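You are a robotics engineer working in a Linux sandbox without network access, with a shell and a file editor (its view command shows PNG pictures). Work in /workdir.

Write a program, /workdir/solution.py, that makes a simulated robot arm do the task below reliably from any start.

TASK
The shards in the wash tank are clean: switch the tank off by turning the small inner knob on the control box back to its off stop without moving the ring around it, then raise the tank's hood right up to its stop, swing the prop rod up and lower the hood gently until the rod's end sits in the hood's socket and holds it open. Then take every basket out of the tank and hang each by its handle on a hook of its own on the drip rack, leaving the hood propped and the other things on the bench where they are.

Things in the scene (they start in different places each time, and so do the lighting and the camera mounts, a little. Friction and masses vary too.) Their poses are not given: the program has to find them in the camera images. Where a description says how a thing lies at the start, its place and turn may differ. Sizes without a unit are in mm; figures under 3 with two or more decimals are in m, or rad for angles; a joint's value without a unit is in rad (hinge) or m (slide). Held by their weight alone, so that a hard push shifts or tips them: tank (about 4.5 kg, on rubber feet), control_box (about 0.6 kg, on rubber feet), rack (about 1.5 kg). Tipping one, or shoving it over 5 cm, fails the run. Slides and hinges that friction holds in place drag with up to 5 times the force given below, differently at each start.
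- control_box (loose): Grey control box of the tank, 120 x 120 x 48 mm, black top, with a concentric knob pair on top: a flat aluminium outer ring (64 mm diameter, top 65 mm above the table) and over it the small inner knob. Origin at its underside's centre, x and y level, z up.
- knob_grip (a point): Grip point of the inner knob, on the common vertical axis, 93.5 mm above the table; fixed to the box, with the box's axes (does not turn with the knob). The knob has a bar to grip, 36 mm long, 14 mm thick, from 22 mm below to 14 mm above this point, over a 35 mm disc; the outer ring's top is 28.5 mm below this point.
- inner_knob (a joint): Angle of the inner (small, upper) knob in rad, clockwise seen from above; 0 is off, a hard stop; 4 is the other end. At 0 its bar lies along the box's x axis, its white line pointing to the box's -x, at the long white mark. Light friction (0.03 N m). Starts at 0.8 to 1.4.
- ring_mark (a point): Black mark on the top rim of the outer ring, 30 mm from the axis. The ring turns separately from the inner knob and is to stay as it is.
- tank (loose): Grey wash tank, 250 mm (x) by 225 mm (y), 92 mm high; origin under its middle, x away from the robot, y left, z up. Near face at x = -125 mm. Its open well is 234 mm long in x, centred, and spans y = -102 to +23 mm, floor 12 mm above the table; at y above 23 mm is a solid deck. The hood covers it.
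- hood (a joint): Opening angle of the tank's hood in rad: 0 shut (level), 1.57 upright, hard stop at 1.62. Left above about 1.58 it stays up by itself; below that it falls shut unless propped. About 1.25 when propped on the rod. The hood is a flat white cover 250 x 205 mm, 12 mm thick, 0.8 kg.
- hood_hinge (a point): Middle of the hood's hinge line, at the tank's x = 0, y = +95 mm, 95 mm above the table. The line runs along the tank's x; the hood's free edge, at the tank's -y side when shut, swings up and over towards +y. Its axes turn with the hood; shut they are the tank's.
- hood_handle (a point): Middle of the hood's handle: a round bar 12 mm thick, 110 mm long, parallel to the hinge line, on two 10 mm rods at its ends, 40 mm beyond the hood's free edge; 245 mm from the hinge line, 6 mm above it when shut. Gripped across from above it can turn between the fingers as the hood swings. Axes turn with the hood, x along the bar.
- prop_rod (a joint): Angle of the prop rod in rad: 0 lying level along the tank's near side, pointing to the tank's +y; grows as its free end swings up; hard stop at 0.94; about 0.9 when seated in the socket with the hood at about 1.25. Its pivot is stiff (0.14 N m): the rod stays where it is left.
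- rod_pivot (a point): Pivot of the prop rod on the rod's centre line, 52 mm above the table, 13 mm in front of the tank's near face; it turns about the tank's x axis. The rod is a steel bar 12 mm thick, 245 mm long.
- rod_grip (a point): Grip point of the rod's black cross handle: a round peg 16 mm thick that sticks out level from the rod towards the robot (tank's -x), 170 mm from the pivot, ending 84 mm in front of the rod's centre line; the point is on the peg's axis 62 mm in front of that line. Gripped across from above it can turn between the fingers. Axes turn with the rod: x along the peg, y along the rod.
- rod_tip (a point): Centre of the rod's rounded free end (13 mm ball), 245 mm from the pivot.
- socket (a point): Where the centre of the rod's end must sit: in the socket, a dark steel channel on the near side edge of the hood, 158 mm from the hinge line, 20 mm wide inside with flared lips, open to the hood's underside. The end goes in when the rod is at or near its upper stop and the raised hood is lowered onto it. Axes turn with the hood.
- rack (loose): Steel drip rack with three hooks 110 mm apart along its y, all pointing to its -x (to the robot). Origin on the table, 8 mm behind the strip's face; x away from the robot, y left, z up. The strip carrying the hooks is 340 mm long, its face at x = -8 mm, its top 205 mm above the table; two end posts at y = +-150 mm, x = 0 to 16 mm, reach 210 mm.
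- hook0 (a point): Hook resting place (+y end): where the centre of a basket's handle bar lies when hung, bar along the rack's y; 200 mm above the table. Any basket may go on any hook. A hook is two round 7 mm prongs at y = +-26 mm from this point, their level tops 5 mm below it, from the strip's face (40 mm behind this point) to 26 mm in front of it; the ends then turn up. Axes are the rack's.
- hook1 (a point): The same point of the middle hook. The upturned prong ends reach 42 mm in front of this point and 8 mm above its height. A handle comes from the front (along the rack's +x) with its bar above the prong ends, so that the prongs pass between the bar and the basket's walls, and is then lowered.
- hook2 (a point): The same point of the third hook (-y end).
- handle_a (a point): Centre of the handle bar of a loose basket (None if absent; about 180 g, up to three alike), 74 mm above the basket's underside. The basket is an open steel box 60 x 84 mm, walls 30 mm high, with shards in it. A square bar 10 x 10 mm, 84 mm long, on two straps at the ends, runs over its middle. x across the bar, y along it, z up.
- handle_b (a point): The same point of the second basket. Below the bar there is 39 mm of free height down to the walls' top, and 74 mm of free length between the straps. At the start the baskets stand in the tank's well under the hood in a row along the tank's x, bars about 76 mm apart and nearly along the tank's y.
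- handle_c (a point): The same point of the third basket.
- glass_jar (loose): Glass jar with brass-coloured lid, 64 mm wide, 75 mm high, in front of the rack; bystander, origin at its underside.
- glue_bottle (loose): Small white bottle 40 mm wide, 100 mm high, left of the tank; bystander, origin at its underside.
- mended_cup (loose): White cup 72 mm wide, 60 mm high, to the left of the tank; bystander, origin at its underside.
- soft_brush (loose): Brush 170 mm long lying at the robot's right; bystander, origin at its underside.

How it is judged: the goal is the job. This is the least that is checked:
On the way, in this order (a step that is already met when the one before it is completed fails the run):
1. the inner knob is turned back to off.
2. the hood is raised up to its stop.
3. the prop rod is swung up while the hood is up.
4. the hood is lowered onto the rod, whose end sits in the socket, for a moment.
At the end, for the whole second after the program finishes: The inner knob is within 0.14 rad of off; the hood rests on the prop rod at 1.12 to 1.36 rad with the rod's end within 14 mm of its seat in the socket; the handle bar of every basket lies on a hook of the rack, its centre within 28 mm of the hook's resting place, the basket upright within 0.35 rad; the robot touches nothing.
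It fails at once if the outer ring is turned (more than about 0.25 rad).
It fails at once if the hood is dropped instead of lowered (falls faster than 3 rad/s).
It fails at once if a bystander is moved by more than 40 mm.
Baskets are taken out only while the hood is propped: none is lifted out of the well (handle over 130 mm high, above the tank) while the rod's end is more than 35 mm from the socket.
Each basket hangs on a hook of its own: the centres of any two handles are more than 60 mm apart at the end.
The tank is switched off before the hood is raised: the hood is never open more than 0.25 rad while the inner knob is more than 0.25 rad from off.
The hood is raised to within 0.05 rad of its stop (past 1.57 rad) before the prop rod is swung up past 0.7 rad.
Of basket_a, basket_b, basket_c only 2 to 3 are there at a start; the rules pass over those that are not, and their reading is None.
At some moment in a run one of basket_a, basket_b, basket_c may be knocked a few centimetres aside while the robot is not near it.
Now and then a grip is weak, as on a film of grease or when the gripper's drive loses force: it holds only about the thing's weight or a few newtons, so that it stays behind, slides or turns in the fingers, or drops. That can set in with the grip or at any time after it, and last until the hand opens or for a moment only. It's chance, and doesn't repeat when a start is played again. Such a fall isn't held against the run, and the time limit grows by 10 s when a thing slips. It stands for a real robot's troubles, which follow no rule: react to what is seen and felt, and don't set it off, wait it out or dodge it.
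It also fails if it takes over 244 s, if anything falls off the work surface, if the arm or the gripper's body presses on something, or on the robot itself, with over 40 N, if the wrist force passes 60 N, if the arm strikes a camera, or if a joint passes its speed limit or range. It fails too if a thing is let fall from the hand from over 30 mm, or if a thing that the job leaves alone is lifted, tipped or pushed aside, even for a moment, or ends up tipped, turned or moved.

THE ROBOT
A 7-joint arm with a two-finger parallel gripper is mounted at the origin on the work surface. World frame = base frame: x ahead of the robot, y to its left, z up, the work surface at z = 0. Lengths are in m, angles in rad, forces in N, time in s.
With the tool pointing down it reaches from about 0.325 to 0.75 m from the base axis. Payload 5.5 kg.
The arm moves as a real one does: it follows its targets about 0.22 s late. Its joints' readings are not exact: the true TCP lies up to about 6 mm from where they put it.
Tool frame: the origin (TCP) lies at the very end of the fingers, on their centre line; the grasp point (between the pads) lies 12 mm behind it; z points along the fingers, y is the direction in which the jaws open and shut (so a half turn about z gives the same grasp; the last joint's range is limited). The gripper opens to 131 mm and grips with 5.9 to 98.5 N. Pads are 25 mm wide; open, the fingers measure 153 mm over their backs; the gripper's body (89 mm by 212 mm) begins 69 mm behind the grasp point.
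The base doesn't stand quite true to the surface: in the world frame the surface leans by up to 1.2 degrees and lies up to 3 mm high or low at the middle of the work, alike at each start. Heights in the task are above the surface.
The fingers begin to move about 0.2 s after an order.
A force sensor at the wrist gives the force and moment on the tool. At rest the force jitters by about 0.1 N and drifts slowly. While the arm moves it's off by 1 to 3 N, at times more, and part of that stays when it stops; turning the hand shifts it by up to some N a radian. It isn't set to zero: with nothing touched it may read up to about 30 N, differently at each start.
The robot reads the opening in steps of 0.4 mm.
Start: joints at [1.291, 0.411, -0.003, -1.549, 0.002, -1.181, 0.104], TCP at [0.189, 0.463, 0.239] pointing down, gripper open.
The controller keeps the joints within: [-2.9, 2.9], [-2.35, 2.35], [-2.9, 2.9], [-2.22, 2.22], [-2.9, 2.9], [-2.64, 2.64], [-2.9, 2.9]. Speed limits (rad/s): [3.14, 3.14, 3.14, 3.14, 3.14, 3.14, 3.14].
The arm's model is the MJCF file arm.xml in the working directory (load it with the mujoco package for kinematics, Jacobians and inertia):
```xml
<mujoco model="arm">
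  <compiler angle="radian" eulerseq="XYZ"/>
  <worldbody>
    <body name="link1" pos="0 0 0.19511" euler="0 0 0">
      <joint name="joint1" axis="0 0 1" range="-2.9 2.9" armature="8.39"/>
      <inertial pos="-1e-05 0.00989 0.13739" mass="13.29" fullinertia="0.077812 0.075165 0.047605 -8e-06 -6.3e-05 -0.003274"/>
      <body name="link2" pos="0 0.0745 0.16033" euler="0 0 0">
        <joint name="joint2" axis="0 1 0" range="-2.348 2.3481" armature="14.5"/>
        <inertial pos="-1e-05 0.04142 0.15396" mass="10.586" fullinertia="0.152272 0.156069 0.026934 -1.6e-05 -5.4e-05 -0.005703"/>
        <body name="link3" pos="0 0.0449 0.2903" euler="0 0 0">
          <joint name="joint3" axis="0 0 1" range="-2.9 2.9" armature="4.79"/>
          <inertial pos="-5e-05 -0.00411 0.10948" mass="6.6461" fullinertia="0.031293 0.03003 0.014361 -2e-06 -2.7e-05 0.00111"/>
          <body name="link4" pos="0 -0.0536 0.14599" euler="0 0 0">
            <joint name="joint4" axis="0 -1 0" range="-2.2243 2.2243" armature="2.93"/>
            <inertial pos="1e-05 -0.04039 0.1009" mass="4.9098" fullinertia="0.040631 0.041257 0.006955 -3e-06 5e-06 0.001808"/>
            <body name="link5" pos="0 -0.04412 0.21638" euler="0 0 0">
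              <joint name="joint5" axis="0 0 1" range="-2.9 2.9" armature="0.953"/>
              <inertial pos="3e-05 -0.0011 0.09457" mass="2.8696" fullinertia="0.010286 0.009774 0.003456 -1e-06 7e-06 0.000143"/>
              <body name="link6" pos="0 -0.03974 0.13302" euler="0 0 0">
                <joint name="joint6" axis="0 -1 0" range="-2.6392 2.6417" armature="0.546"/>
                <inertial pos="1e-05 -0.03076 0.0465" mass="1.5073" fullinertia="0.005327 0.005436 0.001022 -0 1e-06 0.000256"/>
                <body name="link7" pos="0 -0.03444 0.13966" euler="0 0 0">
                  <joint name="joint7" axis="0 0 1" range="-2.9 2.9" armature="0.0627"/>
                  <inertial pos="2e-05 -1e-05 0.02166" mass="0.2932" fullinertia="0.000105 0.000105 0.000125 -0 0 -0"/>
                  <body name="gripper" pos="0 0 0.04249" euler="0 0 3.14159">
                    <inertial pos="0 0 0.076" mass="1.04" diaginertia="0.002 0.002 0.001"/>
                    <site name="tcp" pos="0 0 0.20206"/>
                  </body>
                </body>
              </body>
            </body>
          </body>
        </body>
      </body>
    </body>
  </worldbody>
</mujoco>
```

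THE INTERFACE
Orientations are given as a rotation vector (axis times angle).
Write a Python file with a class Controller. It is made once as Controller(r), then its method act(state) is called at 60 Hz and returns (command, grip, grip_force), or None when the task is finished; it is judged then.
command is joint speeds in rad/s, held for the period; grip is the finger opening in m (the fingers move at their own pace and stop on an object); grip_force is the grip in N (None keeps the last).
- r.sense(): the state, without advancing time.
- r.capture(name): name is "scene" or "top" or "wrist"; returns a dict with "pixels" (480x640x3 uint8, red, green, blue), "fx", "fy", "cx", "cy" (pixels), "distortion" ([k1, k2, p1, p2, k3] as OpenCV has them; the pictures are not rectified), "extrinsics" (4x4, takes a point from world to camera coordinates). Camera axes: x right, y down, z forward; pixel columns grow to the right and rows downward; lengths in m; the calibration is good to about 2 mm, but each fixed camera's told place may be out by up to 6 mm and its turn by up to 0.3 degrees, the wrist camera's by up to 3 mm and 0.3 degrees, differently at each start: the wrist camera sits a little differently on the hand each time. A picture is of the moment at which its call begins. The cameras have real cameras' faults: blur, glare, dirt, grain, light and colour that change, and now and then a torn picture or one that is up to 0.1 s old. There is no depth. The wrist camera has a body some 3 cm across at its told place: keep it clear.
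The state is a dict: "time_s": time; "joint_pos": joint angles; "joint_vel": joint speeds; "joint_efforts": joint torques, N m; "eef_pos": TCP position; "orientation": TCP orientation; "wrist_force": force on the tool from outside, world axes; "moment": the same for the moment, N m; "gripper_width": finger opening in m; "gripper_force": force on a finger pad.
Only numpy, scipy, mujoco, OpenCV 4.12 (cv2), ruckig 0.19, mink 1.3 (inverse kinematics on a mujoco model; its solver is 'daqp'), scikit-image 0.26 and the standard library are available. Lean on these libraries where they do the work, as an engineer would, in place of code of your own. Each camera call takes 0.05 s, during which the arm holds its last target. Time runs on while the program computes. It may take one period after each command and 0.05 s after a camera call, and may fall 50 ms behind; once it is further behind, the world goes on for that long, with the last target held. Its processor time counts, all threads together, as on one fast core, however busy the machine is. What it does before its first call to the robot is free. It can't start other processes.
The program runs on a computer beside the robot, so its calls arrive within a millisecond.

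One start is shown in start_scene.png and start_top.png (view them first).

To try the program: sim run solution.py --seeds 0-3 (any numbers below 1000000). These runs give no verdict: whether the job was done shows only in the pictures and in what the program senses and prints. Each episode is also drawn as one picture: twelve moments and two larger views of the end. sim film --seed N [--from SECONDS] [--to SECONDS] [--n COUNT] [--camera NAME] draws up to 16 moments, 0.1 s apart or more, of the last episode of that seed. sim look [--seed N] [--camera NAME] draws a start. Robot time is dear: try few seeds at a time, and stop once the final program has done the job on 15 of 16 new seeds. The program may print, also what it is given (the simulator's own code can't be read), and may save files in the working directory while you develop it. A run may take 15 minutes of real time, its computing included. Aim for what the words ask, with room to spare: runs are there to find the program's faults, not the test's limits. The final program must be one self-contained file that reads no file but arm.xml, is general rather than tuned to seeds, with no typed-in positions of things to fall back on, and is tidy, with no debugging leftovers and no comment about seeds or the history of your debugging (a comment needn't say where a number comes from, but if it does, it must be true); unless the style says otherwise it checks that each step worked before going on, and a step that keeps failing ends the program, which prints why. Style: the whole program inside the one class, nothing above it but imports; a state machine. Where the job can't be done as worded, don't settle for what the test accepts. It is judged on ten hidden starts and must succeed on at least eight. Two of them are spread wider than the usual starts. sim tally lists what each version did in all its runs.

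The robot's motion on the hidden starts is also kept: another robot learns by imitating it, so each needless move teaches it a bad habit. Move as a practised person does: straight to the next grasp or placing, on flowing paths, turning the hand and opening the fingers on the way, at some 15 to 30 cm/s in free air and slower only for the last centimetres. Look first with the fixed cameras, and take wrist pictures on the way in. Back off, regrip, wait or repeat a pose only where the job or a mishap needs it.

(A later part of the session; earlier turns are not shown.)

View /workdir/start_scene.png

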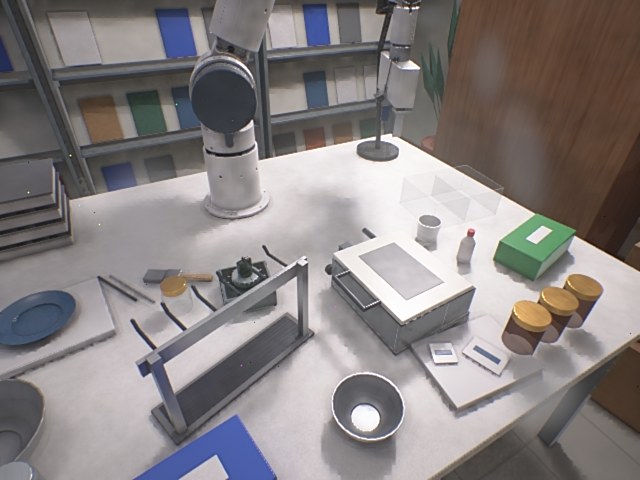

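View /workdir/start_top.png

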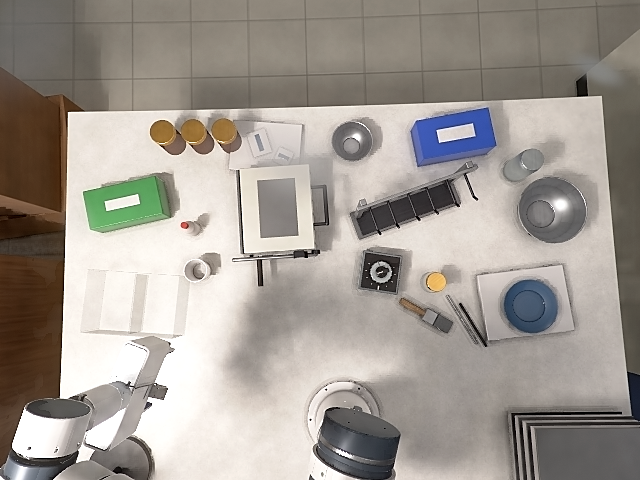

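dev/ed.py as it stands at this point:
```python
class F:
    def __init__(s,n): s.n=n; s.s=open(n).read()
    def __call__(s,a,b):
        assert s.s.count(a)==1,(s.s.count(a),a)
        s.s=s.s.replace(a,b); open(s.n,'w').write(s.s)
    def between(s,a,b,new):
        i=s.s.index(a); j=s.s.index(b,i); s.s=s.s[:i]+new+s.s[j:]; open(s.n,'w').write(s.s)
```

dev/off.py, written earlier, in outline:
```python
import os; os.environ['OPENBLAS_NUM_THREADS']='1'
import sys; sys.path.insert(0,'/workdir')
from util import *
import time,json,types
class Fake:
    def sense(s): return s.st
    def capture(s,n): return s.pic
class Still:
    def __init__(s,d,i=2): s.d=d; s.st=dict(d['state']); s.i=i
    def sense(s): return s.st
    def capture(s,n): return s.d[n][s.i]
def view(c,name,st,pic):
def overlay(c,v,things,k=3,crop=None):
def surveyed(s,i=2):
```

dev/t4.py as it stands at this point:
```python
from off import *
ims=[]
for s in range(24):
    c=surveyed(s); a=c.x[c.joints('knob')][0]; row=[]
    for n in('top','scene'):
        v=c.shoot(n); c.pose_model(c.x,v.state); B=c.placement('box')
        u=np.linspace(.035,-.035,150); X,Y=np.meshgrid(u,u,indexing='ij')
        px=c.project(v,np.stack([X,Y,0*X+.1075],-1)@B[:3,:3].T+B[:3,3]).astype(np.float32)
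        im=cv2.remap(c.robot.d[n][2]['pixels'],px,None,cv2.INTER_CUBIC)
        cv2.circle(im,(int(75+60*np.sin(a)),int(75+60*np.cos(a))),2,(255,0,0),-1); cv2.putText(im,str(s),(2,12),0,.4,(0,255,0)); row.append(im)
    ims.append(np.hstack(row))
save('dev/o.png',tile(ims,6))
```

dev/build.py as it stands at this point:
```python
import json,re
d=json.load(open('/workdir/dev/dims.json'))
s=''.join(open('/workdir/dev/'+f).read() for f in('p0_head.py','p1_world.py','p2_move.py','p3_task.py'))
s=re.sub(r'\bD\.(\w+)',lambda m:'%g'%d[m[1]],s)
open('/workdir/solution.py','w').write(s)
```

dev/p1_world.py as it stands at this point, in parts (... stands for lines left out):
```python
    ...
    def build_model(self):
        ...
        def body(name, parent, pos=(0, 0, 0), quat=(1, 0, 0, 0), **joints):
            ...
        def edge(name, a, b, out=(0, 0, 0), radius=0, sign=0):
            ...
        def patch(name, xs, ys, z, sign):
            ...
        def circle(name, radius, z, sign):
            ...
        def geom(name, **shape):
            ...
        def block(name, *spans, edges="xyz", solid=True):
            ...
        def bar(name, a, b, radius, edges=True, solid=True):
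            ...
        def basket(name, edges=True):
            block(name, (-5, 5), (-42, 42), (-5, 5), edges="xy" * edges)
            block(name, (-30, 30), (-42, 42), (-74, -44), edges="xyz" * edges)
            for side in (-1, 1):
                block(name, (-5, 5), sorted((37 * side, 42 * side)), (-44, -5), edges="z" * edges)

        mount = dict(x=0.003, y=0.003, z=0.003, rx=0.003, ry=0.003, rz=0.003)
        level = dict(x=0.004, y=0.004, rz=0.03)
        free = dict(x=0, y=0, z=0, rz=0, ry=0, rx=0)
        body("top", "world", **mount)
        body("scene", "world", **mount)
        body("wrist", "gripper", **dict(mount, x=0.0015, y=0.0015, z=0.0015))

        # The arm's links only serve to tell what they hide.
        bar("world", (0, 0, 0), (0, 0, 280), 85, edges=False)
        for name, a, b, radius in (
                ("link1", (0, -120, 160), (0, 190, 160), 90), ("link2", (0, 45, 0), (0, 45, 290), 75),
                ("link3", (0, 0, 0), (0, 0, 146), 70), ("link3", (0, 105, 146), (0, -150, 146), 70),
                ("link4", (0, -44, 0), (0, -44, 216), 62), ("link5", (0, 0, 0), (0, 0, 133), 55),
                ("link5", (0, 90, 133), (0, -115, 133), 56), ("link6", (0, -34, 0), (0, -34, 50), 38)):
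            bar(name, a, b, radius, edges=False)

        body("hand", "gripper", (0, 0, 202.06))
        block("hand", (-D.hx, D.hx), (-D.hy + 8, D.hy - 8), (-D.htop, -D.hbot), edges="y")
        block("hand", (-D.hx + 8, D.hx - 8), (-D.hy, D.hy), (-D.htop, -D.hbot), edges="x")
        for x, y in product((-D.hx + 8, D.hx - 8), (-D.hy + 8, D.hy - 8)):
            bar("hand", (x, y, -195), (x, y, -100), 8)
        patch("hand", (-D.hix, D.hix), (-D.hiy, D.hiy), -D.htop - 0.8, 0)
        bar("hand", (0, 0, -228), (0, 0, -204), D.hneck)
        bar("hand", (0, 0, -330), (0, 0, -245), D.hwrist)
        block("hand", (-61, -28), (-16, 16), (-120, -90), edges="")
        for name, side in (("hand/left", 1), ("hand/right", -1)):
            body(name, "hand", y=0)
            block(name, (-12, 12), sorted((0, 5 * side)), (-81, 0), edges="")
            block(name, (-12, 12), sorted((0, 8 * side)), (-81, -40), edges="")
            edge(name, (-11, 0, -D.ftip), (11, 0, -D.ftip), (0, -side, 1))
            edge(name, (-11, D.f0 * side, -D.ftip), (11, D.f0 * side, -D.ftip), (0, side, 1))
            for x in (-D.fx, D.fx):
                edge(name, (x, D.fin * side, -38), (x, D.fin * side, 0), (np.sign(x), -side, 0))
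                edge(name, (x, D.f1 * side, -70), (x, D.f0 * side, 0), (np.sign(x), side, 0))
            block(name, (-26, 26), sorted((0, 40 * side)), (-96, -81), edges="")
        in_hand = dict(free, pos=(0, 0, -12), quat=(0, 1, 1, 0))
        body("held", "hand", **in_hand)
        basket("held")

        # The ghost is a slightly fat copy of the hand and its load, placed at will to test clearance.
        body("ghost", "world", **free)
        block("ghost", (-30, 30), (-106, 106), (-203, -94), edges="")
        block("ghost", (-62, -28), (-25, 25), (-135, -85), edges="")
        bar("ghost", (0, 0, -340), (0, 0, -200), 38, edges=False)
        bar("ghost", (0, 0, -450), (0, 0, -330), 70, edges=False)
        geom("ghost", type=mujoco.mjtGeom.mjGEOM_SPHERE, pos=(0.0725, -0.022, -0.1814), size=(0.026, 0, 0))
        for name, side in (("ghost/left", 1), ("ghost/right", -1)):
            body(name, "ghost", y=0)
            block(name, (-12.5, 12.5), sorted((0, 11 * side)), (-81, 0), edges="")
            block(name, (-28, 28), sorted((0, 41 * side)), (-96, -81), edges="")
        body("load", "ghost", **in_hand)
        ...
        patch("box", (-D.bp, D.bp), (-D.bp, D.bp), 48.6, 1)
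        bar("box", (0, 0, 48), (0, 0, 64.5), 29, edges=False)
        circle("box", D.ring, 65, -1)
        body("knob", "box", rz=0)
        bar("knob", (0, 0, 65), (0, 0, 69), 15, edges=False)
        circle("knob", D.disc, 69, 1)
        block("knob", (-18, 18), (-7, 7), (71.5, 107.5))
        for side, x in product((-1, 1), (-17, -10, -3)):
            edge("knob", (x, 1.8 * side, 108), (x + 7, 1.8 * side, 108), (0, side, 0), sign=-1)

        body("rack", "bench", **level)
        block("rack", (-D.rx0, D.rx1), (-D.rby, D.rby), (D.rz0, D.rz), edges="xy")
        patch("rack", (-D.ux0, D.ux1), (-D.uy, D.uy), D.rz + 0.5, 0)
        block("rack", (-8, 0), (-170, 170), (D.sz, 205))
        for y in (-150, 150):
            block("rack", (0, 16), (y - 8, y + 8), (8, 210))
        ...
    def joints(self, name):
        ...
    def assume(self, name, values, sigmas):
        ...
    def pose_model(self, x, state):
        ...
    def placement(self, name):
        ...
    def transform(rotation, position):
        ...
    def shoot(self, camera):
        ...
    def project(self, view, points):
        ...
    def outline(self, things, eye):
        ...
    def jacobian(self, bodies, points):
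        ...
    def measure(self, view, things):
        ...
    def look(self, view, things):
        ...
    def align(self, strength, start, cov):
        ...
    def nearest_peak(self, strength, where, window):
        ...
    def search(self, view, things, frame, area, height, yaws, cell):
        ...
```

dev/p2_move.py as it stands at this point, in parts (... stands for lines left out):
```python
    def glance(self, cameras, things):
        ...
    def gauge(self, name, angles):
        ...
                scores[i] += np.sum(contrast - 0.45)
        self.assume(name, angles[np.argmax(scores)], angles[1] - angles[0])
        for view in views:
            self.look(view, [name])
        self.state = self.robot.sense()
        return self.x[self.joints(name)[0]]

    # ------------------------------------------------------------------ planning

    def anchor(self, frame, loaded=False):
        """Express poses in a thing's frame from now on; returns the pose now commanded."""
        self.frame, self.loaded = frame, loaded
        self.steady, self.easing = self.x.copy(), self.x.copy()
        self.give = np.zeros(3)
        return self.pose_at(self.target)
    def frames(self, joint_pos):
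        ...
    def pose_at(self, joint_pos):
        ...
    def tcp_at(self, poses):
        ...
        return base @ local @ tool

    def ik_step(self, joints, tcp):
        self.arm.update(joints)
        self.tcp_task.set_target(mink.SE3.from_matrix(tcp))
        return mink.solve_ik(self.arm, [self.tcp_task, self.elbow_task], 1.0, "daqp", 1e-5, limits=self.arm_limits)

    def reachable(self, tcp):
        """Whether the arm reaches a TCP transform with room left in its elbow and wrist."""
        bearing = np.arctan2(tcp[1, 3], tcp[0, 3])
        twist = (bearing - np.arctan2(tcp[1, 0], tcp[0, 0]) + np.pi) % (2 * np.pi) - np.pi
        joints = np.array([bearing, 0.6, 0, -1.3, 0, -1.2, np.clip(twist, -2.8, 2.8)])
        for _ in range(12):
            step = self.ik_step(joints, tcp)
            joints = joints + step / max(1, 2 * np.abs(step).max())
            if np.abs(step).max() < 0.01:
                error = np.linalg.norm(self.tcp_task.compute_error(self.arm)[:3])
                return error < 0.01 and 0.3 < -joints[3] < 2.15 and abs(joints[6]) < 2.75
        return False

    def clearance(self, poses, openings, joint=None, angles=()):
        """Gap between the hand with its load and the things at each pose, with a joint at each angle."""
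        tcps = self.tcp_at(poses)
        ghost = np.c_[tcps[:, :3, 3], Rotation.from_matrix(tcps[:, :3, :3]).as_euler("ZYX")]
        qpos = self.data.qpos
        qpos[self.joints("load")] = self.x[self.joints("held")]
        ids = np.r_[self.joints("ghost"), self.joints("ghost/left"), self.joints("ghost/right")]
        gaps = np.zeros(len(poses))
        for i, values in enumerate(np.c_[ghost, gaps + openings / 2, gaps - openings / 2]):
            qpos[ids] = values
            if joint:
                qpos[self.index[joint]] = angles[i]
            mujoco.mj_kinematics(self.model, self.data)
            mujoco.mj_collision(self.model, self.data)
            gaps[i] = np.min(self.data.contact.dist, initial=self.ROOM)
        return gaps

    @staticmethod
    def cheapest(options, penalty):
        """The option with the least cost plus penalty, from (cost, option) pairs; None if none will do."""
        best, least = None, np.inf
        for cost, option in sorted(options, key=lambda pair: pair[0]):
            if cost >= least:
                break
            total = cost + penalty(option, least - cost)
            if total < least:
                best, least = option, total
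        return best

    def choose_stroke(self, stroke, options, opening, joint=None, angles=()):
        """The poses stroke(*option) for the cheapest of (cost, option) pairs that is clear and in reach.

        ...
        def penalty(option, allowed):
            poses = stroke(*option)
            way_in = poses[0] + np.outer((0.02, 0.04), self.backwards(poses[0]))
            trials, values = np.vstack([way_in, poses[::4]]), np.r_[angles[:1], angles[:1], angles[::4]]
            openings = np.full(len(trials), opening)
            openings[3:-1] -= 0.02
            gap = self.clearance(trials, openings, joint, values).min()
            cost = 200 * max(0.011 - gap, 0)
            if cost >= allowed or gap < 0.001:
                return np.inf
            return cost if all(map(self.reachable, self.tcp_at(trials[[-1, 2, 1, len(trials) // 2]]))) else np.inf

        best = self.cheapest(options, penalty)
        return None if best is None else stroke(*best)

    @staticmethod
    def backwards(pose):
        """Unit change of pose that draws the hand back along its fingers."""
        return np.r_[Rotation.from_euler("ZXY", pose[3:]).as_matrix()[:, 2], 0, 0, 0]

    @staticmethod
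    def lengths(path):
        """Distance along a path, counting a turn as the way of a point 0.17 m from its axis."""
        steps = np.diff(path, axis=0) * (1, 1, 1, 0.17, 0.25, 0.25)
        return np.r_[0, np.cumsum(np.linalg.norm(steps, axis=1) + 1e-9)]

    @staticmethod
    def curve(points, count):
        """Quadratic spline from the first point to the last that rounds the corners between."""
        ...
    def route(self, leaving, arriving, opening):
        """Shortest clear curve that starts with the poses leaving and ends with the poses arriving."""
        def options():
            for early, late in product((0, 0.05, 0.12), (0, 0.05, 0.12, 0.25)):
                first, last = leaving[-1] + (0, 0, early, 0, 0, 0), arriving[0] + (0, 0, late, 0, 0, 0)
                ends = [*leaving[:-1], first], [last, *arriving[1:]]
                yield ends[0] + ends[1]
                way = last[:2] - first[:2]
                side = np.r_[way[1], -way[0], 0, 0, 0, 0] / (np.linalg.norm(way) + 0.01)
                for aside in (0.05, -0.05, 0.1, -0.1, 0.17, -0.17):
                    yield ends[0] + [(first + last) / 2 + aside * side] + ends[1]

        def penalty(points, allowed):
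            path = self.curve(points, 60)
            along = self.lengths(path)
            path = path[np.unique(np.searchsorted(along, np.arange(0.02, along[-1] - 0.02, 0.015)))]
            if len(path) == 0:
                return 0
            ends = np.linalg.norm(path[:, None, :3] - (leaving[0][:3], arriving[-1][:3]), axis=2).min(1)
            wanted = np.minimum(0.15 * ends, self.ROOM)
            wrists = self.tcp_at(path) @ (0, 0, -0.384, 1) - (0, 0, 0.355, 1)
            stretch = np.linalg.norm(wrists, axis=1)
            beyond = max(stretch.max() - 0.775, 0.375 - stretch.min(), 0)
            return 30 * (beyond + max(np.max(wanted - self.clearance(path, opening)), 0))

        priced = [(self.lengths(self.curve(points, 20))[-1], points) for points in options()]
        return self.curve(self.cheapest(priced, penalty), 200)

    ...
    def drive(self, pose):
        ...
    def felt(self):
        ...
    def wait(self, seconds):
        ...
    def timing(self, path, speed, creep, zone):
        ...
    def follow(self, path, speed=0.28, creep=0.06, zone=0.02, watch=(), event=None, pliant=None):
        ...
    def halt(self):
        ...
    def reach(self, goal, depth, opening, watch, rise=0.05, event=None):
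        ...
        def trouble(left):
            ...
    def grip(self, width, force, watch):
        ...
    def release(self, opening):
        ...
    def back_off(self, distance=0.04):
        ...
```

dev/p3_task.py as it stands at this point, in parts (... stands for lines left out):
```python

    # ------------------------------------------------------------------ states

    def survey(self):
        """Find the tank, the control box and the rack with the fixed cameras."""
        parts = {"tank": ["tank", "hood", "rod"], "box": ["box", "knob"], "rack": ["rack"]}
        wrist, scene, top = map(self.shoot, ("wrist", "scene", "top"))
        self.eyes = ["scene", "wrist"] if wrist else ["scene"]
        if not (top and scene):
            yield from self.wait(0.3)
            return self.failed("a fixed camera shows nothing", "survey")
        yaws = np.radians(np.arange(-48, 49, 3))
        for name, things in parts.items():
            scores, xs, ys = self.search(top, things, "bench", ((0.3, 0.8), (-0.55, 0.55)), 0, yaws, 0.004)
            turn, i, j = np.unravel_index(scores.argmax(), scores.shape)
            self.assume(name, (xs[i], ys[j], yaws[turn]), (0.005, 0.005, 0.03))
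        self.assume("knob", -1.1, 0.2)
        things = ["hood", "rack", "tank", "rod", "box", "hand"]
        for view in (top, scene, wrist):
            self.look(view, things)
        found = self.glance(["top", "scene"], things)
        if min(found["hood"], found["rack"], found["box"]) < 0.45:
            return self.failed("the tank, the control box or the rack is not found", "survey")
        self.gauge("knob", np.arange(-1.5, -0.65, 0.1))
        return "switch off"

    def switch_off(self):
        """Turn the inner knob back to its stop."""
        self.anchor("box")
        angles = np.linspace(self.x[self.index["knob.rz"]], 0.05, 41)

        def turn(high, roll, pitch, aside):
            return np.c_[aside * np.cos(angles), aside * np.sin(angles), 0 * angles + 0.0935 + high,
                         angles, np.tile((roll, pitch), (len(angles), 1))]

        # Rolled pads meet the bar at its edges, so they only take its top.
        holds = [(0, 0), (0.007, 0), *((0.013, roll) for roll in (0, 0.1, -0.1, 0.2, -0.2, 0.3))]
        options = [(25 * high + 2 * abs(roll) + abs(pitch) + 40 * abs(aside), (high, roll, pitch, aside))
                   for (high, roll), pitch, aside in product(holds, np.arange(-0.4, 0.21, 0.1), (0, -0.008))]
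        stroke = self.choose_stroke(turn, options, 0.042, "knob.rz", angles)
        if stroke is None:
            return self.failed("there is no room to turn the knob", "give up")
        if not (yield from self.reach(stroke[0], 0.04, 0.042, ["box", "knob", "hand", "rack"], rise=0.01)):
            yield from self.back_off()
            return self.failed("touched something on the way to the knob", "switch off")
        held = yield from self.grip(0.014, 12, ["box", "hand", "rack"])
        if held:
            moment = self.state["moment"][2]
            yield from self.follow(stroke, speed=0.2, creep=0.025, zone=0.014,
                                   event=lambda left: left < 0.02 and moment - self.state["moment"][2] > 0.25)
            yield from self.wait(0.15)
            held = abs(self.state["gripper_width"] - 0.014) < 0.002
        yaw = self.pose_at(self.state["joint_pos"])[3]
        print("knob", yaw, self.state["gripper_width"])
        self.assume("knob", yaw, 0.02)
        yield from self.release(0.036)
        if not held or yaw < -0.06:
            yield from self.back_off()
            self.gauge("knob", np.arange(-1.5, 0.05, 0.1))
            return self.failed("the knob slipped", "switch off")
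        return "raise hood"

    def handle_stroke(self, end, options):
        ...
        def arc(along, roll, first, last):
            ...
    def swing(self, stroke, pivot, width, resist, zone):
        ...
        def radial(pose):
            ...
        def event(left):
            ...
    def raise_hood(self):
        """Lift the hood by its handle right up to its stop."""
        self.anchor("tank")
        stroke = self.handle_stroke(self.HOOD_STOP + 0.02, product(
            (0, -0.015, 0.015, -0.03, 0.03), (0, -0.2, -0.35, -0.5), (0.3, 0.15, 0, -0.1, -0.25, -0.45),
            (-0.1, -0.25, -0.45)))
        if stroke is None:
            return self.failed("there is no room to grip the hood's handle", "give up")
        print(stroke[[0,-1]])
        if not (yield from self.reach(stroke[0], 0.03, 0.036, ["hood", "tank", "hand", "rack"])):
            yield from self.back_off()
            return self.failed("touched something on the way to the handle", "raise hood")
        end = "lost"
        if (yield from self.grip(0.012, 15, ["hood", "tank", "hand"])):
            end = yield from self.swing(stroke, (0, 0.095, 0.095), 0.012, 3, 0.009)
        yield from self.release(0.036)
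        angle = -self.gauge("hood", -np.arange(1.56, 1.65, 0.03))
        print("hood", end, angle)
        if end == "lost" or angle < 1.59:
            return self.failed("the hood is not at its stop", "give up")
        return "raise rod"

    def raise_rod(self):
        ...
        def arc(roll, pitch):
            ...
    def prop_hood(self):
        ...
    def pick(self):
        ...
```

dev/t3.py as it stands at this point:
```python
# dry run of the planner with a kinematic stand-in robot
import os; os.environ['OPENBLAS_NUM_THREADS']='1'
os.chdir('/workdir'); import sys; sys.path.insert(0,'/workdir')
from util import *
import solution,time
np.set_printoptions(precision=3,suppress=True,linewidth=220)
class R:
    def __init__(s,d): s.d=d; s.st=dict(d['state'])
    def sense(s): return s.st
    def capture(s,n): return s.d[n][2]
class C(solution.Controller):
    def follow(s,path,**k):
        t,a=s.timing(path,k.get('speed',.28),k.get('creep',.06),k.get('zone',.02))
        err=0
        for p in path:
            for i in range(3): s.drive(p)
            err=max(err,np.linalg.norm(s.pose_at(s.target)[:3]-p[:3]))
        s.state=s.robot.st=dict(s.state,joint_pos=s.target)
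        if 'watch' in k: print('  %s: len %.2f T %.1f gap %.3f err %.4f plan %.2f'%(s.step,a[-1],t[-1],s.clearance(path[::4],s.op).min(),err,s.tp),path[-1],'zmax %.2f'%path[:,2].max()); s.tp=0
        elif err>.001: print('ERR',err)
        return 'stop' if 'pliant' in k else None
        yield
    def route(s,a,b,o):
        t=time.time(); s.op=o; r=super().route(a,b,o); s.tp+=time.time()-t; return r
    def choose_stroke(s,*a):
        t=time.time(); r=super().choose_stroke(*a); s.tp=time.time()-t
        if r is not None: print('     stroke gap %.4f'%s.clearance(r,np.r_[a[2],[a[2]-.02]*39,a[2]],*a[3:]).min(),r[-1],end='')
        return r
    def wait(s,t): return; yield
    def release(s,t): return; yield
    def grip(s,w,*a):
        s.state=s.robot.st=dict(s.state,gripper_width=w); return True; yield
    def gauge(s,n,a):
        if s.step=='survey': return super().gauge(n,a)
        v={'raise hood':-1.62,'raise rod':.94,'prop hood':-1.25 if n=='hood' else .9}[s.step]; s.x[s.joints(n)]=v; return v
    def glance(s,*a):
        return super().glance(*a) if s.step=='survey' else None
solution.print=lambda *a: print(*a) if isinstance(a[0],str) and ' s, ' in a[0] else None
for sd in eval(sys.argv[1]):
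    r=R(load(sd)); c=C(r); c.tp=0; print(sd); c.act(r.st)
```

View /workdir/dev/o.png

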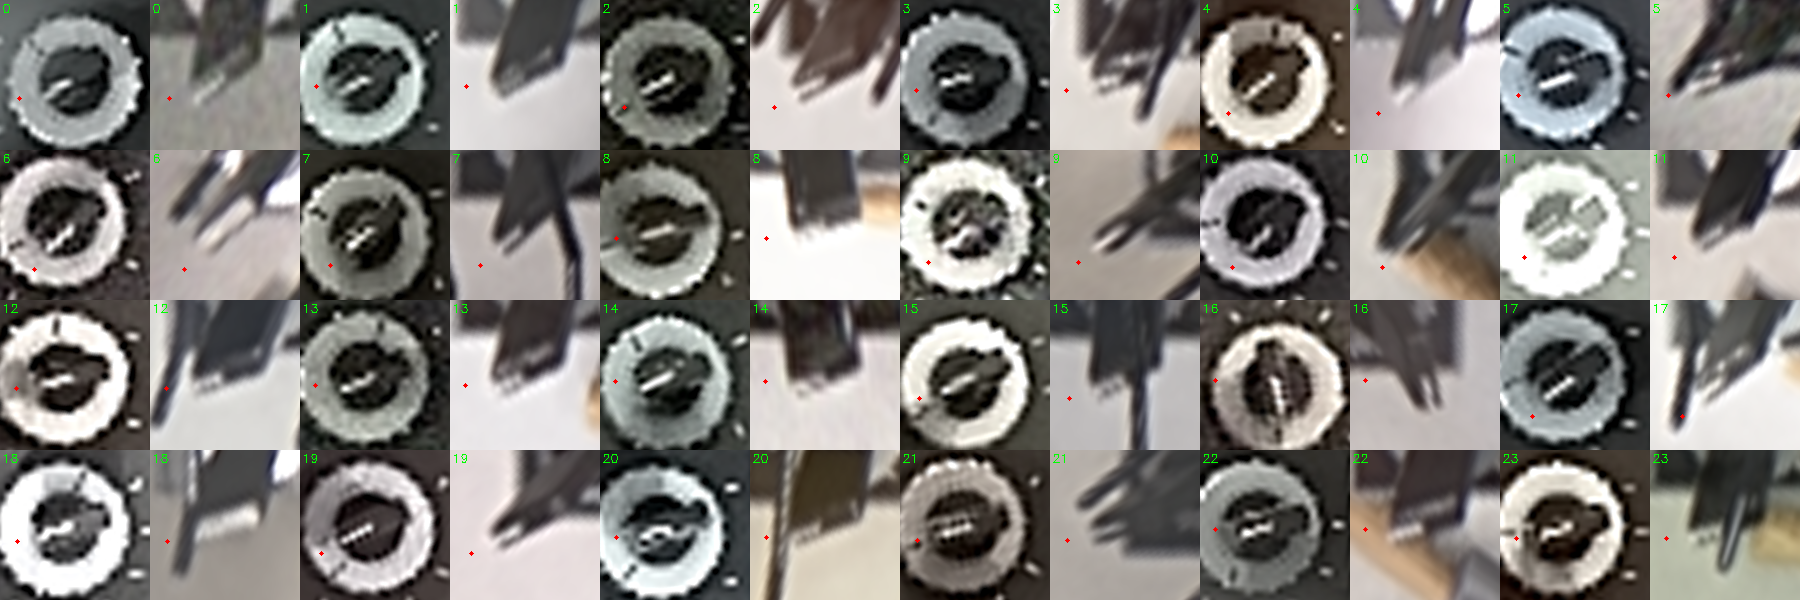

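```bash
cd /workdir/dev; python - <<'E'
from ed import F
w=F('p1_world.py')
w('''        for side, x in product((-1, 1), (-17, -10, -3)):
            edge("knob", (x, 1.8 * side, 108), (x + 7, 1.8 * side, 108), (0, side, 0), sign=-1)
''','')
w('''            block(name, (-12.5, 12.5), sorted((0, 11 * side)), (-81, 0), edges="")
            block(name, (-28, 28), sorted((0, 41 * side)), (-96, -81), edges="")
''','''            block(name, (-12.5, 12.5), sorted((0, 10 * side)), (-81, 0), edges="")
        block("ghost", (-28, 28), (-64, 64), (-96, -81), edges="")
''')
m=F('p2_move.py')
m.between('    def clearance','    @staticmethod\n    def cheapest','''    def clearance(self, poses, opening, joint=None, angles=()):
        """Gaps between the things and the hand with its load, at each pose: (body, fingers).

        A joint may be given with its angle at each pose.
        """
        tcps = self.tcp_at(poses)
        ghost = np.c_[tcps[:, :3, 3], Rotation.from_matrix(tcps[:, :3, :3]).as_euler("ZYX")]
        qpos = self.data.qpos
        qpos[self.joints("load")] = self.x[self.joints("held")]
        sides = [self.index["ghost/left.y"], self.index["ghost/right.y"]]
        qpos[sides] = opening / 2, -opening / 2
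        is_finger = np.isin(self.model.geom_bodyid, self.model.jnt_bodyid[sides])
        ids, gaps = self.joints("ghost"), np.full((2, len(poses)), self.ROOM)
        for i, values in enumerate(ghost):
            qpos[ids] = values
            if joint:
                qpos[self.index[joint]] = angles[i]
            mujoco.mj_kinematics(self.model, self.data)
            mujoco.mj_collision(self.model, self.data)
            contact = self.data.contact
            np.minimum.at(gaps[:, i], is_finger[contact.geom].any(1).astype(int), contact.dist)
        return gaps

''')
m('''            openings = np.full(len(trials), opening)
            openings[3:-1] -= 0.02
            gap = self.clearance(trials, openings, joint, values).min()
            cost = 200 * max(0.011 - gap, 0)
            if cost >= allowed or gap < 0.001:
''','''            body, fingers = self.clearance(trials, opening, joint, values)
            gap = min(body.min(), fingers[[0, 1, 2, -1]].min() + 0.003)
            cost = 200 * max(0.012 - gap, 0)
            if cost >= allowed or gap < 0.002:
''')
m('''        def options():
            for early''','''        # Turn the hand the way round that keeps the last joint in its range.
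        tcps = self.tcp_at(np.array([leaving[0], arriving[-1]]))
        turn = np.diff([self.bearing(tcp) - self.twist(tcp) for tcp in tcps])[0]
        rounds = np.round((arriving[-1][3] - leaving[0][3] - turn) / (2 * np.pi))
        leaving = [pose + (0, 0, 0, 2 * np.pi * rounds, 0, 0) for pose in leaving]

        def options():
            for early''')
m('''        bearing = np.arctan2(tcp[1, 3], tcp[0, 3])
        twist = (bearing - np.arctan2(tcp[1, 0], tcp[0, 0]) + np.pi) % (2 * np.pi) - np.pi
        joints = np.array([bearing, 0.6, 0, -1.3, 0, -1.2, np.clip(twist, -2.8, 2.8)])
''','''        joints = np.array([self.bearing(tcp), 0.6, 0, -1.3, 0, -1.2, np.clip(self.twist(tcp), -2.8, 2.8)])
''')
m('''    def reachable(''','''    @staticmethod
    def bearing(tcp):
        return np.arctan2(tcp[1, 3], tcp[0, 3])

    def twist(self, tcp):
        """About the angle that the last joint has at a TCP transform."""
        return (self.bearing(tcp) - np.arctan2(tcp[1, 0], tcp[0, 0]) + np.pi) % (2 * np.pi) - np.pi

    def reachable(''')
m('''    # ------------------------------------------------------------------ planning
''','''    def streak(self, view, angles, radii, height):
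        """How much brighter than its flanks a radial line on the control box is, at each angle from off."""
        self.pose_model(self.x, view.state)
        box = self.placement("box")
        line = np.array([(-r, y, height) for y in (-0.0045, 0, 0.0045) for r in np.linspace(*radii, 6)])
        points = np.einsum("aij,nj->ani", Rotation.from_euler("z", angles[:, None]).as_matrix(), line)
        pixels = self.project(view, points @ box[:3, :3].T + box[:3, 3]).astype(np.float32)
        left, middle, right = cv2.remap(view.grey, pixels, None, cv2.INTER_CUBIC).reshape(-1, 3, 6).mean(2).T
        return middle - (left + right) / 2

    def read_knob(self, views, angles):
        """Set the knob's angle from its white line; returns how clear that line and the off mark are."""
        line = sum(self.streak(view, angles, (0.005, 0.015), 0.1075) for view in views)
        mark = sum(self.streak(view, np.zeros(1), (0.039, 0.047), 0.048)[0] for view in views)
        self.assume("knob", angles[np.argmax(line)], 0.05)
        return line.max() + mark

    # ------------------------------------------------------------------ planning
''')
t=F('p3_task.py')
t.between('    def survey','        if stroke is None','''    def survey(self):
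        """Find the tank, the control box and the rack with the fixed cameras."""
        wrist, scene, top = map(self.shoot, ("wrist", "scene", "top"))
        self.eyes = ["scene", "wrist"] if wrist else ["scene"]
        if not (top and scene):
            yield from self.wait(0.3)
            return self.failed("a fixed camera shows nothing", "survey")
        for things, turn in ((["tank", "hood", "rod"], 60), (["box"], 45), (["rack"], 60)):
            yaws = np.radians(np.arange(-turn, turn, 3))
            scores, xs, ys = self.search(top, things, "bench", ((0.3, 0.8), (-0.55, 0.55)), 0, yaws, 0.004)
            k, i, j = np.unravel_index(scores.argmax(), scores.shape)
            self.assume(things[0], (xs[i], ys[j], yaws[k]), (0.005, 0.005, 0.03))
        self.assume("knob", -1.1, 0.2)
        tops = [top, self.shoot("top") or top]
        found = Counter()
        for view in (top, scene, wrist, tops[1], self.shoot("scene")):
            found |= Counter(self.look(view, ["hood", "rack", "tank", "rod", "box", "hand"]))
        self.state = self.robot.sense()
        if min(found["hood"], found["rack"], found["box"]) < 0.45:
            return self.failed("the tank, the control box or the rack is not found", "survey")

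        # The box is square: its white marks tell which way it faces.
        yaw, on = self.index["box.rz"], np.arange(-1.45, -0.74, 0.02)
        facings = self.x[yaw] + np.pi / 2 * np.array([0, -1, 1, 2])
        clarity = []
        for self.x[yaw] in facings:
            clarity.append(self.read_knob(tops, on))
        self.x[yaw] = facings[np.argmax(clarity)]
        self.read_knob(tops, on)
        self.clarity=clarity
        return "switch off"

    def switch_off(self):
        """Turn the inner knob back to its stop."""
        self.anchor("box")
        start = self.x[self.index["knob.rz"]]

        def turn(flip, lead, high, roll, pitch, aside):
            angles = np.linspace(start + lead, 0.05, 41)
            return np.c_[aside * np.cos(angles), aside * np.sin(angles), 0 * angles + 0.0935 + high,
                         angles + flip, np.tile((roll, pitch), (len(angles), 1))]

        # Rolled pads meet the bar at its edges, so they only take its top. Jaws that lead the bar
        # turn it as they close.
        holds = [(0, 0), (0.007, 0), *((0.013, roll) for roll in (0, 0.1, -0.1, 0.2, -0.2, 0.3))]
        options = [(0.3 * flip + 2 * lead + 25 * high + 2 * abs(roll) + abs(pitch) + 40 * abs(aside),
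                    (flip, lead, high, roll, pitch, aside))
                   for flip, lead, (high, roll), pitch, aside in product(
                       (0, np.pi), (0, 0.25) if start < -0.5 else (0,), holds, np.arange(-0.4, 0.21, 0.1), (0, -0.008))]
        stroke = self.choose_stroke(turn, options, 0.044, "knob.rz", np.linspace(start, 0, 41))
''')
t('0.04, 0.042, ["box", "knob", "hand", "rack"]','0.04, 0.044, ["box", "hand", "rack"]')
t('''        yaw = self.pose_at(self.state["joint_pos"])[3]
''','''        yaw = (self.pose_at(self.state["joint_pos"])[3] + np.pi / 2) % np.pi - np.pi / 2
''')
x=F('t3.py')
x("s.clearance(r,np.r_[a[2],[a[2]-.02]*39,a[2]],*a[3:]).min()","s.clearance(r,*a[2:])[0].min()")
x("print(sd); c.act(r.st)","print(sd); c.act(r.st); print('  clarity',np.round(c.clarity,2))")
E
python build.py; python t4.py; python t3.py "range(24)" | grep -v "pick\|prop hood\|raise rod" | cut -c1-190
```

View /workdir/dev/o.png

```text
0
     stroke gap 0.0200 [ 0.     0.     0.093  0.05   0.    -0.   ]  switch off: len 0.74 T 3.6 gap 0.019 err 0.0000 plan 0.01 [ 0.     0.     0.093 -0.93   0.    -0.   ] zmax 0.26
     stroke gap 0.0200 [ 0.     0.118  0.335  0.     0.    -0.1  ]  raise hood: len 0.29 T 2.0 gap 0.012 err 0.0000 plan 0.01 [ 0.    -0.15   0.097  0.     0.    -0.1  ] zmax 0.15
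  clarity [1.84 0.13 0.54 0.1 ]
1
     stroke gap 0.0200 [ 0.     0.     0.093  0.05   0.    -0.   ]  switch off: len 0.82 T 3.9 gap 0.019 err 0.0000 plan 0.01 [ 0.     0.     0.093 -1.09   0.    -0.   ] zmax 0.26
     stroke gap 0.0161 [ 0.002  0.118  0.335  0.     0.    -0.45 ]  raise hood: len 0.39 T 2.4 gap 0.012 err 0.0000 plan 0.02 [ 0.002 -0.15   0.097  0.     0.    -0.45 ] zmax 0.15
  clarity [ 1.62  0.45 -0.07  0.06]
2
     stroke gap 0.0200 [ 0.     0.     0.093  0.05   0.    -0.   ]  switch off: len 0.75 T 3.7 gap 0.019 err 0.0000 plan 0.01 [ 0.     0.     0.093 -1.09   0.    -0.   ] zmax 0.26
     stroke gap 0.0200 [ 0.     0.118  0.335  0.     0.    -0.1  ]  raise hood: len 0.30 T 2.0 gap 0.012 err 0.0000 plan 0.01 [ 0.    -0.15   0.097  0.     0.    -0.1  ] zmax 0.15
  clarity [2.06 0.39 0.41 0.09]
3
     stroke gap 0.0200 [ 0.     0.     0.093  0.05   0.    -0.2  ]  switch off: len 0.81 T 3.9 gap 0.017 err 0.0000 plan 0.02 [ 0.     0.     0.093 -1.31   0.    -0.2  ] zmax 0.26
     stroke gap 0.0200 [ 0.     0.118  0.335  0.     0.    -0.1  ]  raise hood: len 0.32 T 2.1 gap 0.012 err 0.0000 plan 0.01 [ 0.    -0.15   0.097  0.     0.    -0.1  ] zmax 0.15
  clarity [ 1.91 -0.01  0.26  0.08]
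4
     stroke gap 0.0200 [ 0.     0.     0.093  0.05   0.    -0.   ]  switch off: len 0.79 T 3.8 gap 0.019 err 0.0000 plan 0.01 [ 0.     0.     0.093 -0.93   0.    -0.   ] zmax 0.26
     stroke gap 0.0200 [ 0.     0.118  0.335  0.     0.    -0.1  ]  raise hood: len 0.31 T 2.1 gap 0.012 err 0.0000 plan 0.01 [ 0.    -0.15   0.097  0.     0.    -0.1  ] zmax 0.15
  clarity [ 1.95 -0.02 -0.02  0.08]
5
     stroke gap 0.0200 [ 0.     0.     0.093  0.05   0.    -0.   ]  switch off: len 0.79 T 3.8 gap 0.019 err 0.0000 plan 0.01 [ 0.     0.     0.093 -1.25   0.    -0.   ] zmax 0.26
     stroke gap 0.0200 [ 0.     0.118  0.335  0.     0.    -0.1  ]  raise hood: len 0.37 T 2.3 gap 0.012 err 0.0000 plan 0.01 [ 0.    -0.15   0.097  0.     0.    -0.1  ] zmax 0.15
  clarity [ 1.99  0.65  0.29 -0.  ]
6
     stroke gap 0.0200 [ 0.     0.     0.093  0.05   0.    -0.   ]  switch off: len 0.79 T 3.9 gap 0.019 err 0.0000 plan 0.01 [ 0.     0.     0.093 -0.85   0.    -0.   ] zmax 0.26
     stroke gap 0.0200 [ 0.     0.118  0.335  0.     0.    -0.1  ]  raise hood: len 0.35 T 2.2 gap 0.012 err 0.0000 plan 0.01 [ 0.    -0.15   0.097  0.     0.    -0.1  ] zmax 0.15
  clarity [ 2.18  0.32 -0.    0.17]
7
     stroke gap 0.0153 [ 0.     0.     0.093  0.05   0.    -0.1  ]  switch off: len 0.79 T 3.8 gap 0.015 err 0.0000 plan 0.01 [ 0.     0.     0.093 -0.83   0.    -0.1  ] zmax 0.26
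     stroke gap 0.0200 [ 0.     0.118  0.335  0.     0.    -0.1  ]  raise hood: len 0.35 T 2.2 gap 0.012 err 0.0000 plan 0.01 [ 0.    -0.15   0.097  0.     0.    -0.1  ] zmax 0.15
  clarity [ 1.81  0.51 -0.03  0.09]
8
     stroke gap 0.0200 [ 0.     0.     0.093  0.05   0.    -0.   ]  switch off: len 0.91 T 4.3 gap 0.019 err 0.0000 plan 0.01 [ 0.     0.     0.093 -1.19   0.    -0.   ] zmax 0.26
     stroke gap 0.0093 [-0.014  0.118  0.335  0.    -0.    -0.25 ]  raise hood: len 0.38 T 2.3 gap 0.008 err 0.0000 plan 0.38 [-0.014 -0.151  0.097  0.    -0.35  -0.25 ] zmax 0.15
  clarity [ 2.05  0.41  0.56 -0.07]
9
     stroke gap 0.0116 [ 0.     0.     0.093  0.05   0.    -0.   ]  switch off: len 0.68 T 3.4 gap 0.019 err 0.0000 plan 0.01 [ 0.     0.     0.093 -0.87   0.    -0.   ] zmax 0.26
     stroke gap 0.0200 [ 0.     0.118  0.335  0.     0.    -0.1  ]  raise hood: len 0.31 T 2.1 gap 0.012 err 0.0000 plan 0.01 [ 0.    -0.15   0.097  0.     0.    -0.1  ] zmax 0.15
  clarity [ 1.8  -0.11  0.46  0.22]
10
     stroke gap 0.0124 [ 0.     0.     0.093  0.05   0.    -0.1  ]  switch off: len 0.76 T 3.7 gap 0.012 err 0.0000 plan 0.04 [ 0.     0.     0.093 -0.56   0.    -0.1  ] zmax 0.26
     stroke gap 0.0150 [ 0.     0.118  0.335  0.     0.    -0.1  ]  raise hood: len 0.52 T 2.8 gap 0.012 err 0.0000 plan 0.10 [-0.001 -0.15   0.097  0.     0.     0.15 ] zmax 0.19
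  clarity [1.65 0.38 0.34 0.08]
11
     stroke gap 0.0200 [ 0.     0.     0.093  0.05   0.    -0.   ]  switch off: len 0.83 T 4.0 gap 0.019 err 0.0000 plan 0.01 [ 0.     0.     0.093 -1.05   0.    -0.   ] zmax 0.26
     stroke gap 0.0200 [ 0.     0.118  0.335  0.     0.    -0.1  ]  raise hood: len 0.29 T 2.0 gap 0.012 err 0.0000 plan 0.01 [ 0.    -0.15   0.097  0.     0.    -0.1  ] zmax 0.15
  clarity [ 0.98  0.38  0.33 -0.  ]
12
     stroke gap 0.0137 [ 0.     0.     0.106  0.05   0.3   -0.   ]  switch off: len 0.81 T 3.9 gap 0.015 err 0.0000 plan 0.09 [ 0.     0.     0.106 -1.23   0.3   -0.   ] zmax 0.26
     stroke gap 0.0122 [ 0.     0.118  0.335  0.     0.    -0.1  ]  raise hood: len 0.44 T 2.5 gap 0.012 err 0.0000 plan 0.02 [ 0.    -0.15   0.097  0.     0.    -0.1  ] zmax 0.20
  clarity [ 1.89  0.32 -0.09  0.03]
13
     stroke gap 0.0200 [ 0.     0.     0.093  0.05   0.    -0.   ]  switch off: len 0.80 T 3.9 gap 0.019 err 0.0000 plan 0.01 [ 0.     0.     0.093 -1.11   0.    -0.   ] zmax 0.26
     stroke gap 0.0200 [ 0.     0.118  0.335  0.     0.    -0.1  ]  raise hood: len 0.30 T 2.0 gap 0.012 err 0.0000 plan 0.01 [ 0.    -0.15   0.097  0.     0.    -0.1  ] zmax 0.15
  clarity [ 1.99  0.61 -0.05  0.08]
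14
     stroke gap 0.0200 [ 0.     0.     0.093  0.05   0.    -0.   ]  switch off: len 0.85 T 4.0 gap 0.019 err 0.0000 plan 0.01 [ 0.     0.     0.093 -1.19   0.    -0.   ] zmax 0.26
     stroke gap 0.0200 [ 0.     0.118  0.335  0.     0.    -0.1  ]  raise hood: len 0.34 T 2.2 gap 0.012 err 0.0000 plan 0.01 [ 0.    -0.15   0.097  0.     0.    -0.1  ] zmax 0.15
  clarity [ 1.79  0.39 -0.04  0.07]
15
     stroke gap 0.0146 [ 0.     0.     0.093  0.05   0.    -0.2  ]  switch off: len 0.80 T 3.9 gap 0.015 err 0.0000 plan 0.05 [ 0.     0.     0.093 -0.84   0.    -0.2  ] zmax 0.26
     stroke gap 0.0200 [ 0.     0.118  0.335  0.     0.    -0.1  ]  raise hood: len 0.37 T 2.2 gap 0.012 err 0.0000 plan 0.01 [ 0.    -0.15   0.097  0.     0.    -0.1  ] zmax 0.15
  clarity [ 1.96 -0.09  0.33  0.21]
16
     stroke gap 0.0121 [ 0.     0.     0.106  0.05  -0.1   -0.   ]  switch off: len 0.78 T 3.8 gap 0.020 err 0.0000 plan 0.03 [ 0.     0.     0.106 -1.39  -0.1   -0.   ] zmax 0.26
     stroke gap 0.0200 [ 0.     0.118  0.335  0.     0.    -0.1  ]  raise hood: len 0.32 T 2.1 gap 0.012 err 0.0000 plan 0.01 [ 0.    -0.15   0.097  0.     0.    -0.1  ] zmax 0.16
  clarity [1.87 0.45 0.24 0.2 ]
17
     stroke gap 0.0120 [ 0.     0.     0.093  0.05   0.    -0.1  ]  switch off: len 0.80 T 3.9 gap 0.012 err 0.0000 plan 0.01 [ 0.     0.     0.093 -0.85   0.    -0.1  ] zmax 0.26
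     stroke gap 0.0121 [-0.013  0.118  0.335  0.    -0.    -0.45 ]  raise hood: len 0.35 T 2.2 gap 0.008 err 0.0000 plan 0.23 [-0.013 -0.151  0.098  0.    -0.35  -0.45 ] zmax 0.15
  clarity [ 1.88  0.56 -0.02  0.06]
18
     stroke gap 0.0145 [ 0.     0.     0.106  0.05   0.2   -0.1  ]  switch off: len 0.82 T 3.9 gap 0.017 err 0.0000 plan 0.06 [ 0.     0.     0.106 -1.29   0.2   -0.1  ] zmax 0.26
     stroke gap 0.0035 [ 0.03   0.118  0.335  0.    -0.    -0.1  ]  raise hood: len 0.49 T 2.8 gap 0.006 err 0.0000 plan 0.52 [ 0.029 -0.151  0.097  0.    -0.2    0.15 ] zmax 0.16
  clarity [1.84 0.56 0.42 0.14]
19
     stroke gap 0.0200 [ 0.     0.     0.093  0.05   0.    -0.   ]  switch off: len 0.72 T 3.6 gap 0.019 err 0.0000 plan 0.01 [ 0.     0.     0.093 -1.13   0.    -0.   ] zmax 0.26
     stroke gap 0.0200 [ 0.     0.118  0.335  0.     0.    -0.1  ]  raise hood: len 0.32 T 2.1 gap 0.012 err 0.0000 plan 0.01 [ 0.    -0.15   0.097  0.     0.    -0.1  ] zmax 0.15
  clarity [1.94 0.2  0.13 0.01]
20
     stroke gap 0.0095 [ 0.     0.     0.106  0.05   0.3   -0.2  ]  switch off: len 0.85 T 4.0 gap 0.012 err 0.0000 plan 0.42 [ 0.     0.     0.106 -1.02   0.3   -0.2  ] zmax 0.26
     stroke gap 0.0200 [ 0.     0.118  0.335  0.    -0.    -0.1  ]  raise hood: len 0.41 T 2.4 gap 0.011 err 0.0000 plan 0.04 [ 0.    -0.151  0.097  0.    -0.2   -0.1  ] zmax 0.16
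  clarity [ 1.86  0.67  0.03 -0.14]
21
     stroke gap 0.0161 [ 0.     0.     0.093  0.05   0.    -0.2  ]  switch off: len 0.76 T 3.7 gap 0.017 err 0.0000 plan 0.02 [ 0.     0.     0.093 -1.27   0.    -0.2  ] zmax 0.26
     stroke gap 0.0200 [ 0.     0.118  0.335  0.     0.    -0.1  ]  raise hood: len 0.32 T 2.1 gap 0.012 err 0.0000 plan 0.01 [ 0.    -0.15   0.097  0.     0.    -0.1  ] zmax 0.15
  clarity [ 1.41  0.42 -0.04  0.12]
22
     stroke gap 0.0200 [ 0.     0.     0.093  0.05   0.    -0.   ]  switch off: len 0.88 T 4.2 gap 0.019 err 0.0000 plan 0.01 [ 0.     0.     0.093 -1.25   0.    -0.   ] zmax 0.26
     stroke gap 0.0038 [-0.013  0.118  0.335  0.     0.    -0.45 ]  raise hood: len 0.37 T 2.3 gap 0.012 err 0.0000 plan 0.36 [-0.013 -0.15   0.097  0.     0.    -0.45 ] zmax 0.15
  clarity [1.29 0.44 0.36 0.04]
23
     stroke gap 0.0130 [ 0.     0.     0.093  0.05   0.    -0.1  ]  switch off: len 0.83 T 4.0 gap 0.014 err 0.0000 plan 0.01 [ 0.     0.     0.093 -1.25   0.    -0.1  ] zmax 0.26
     stroke gap 0.0200 [ 0.     0.118  0.335  0.    -0.    -0.1  ]  raise hood: len 0.33 T 2.2 gap 0.011 err 0.0000 plan 0.04 [ 0.    -0.151  0.097  0.    -0.2   -0.1  ] zmax 0.15
  clarity [ 2.06 -0.11  0.41  0.01]
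```

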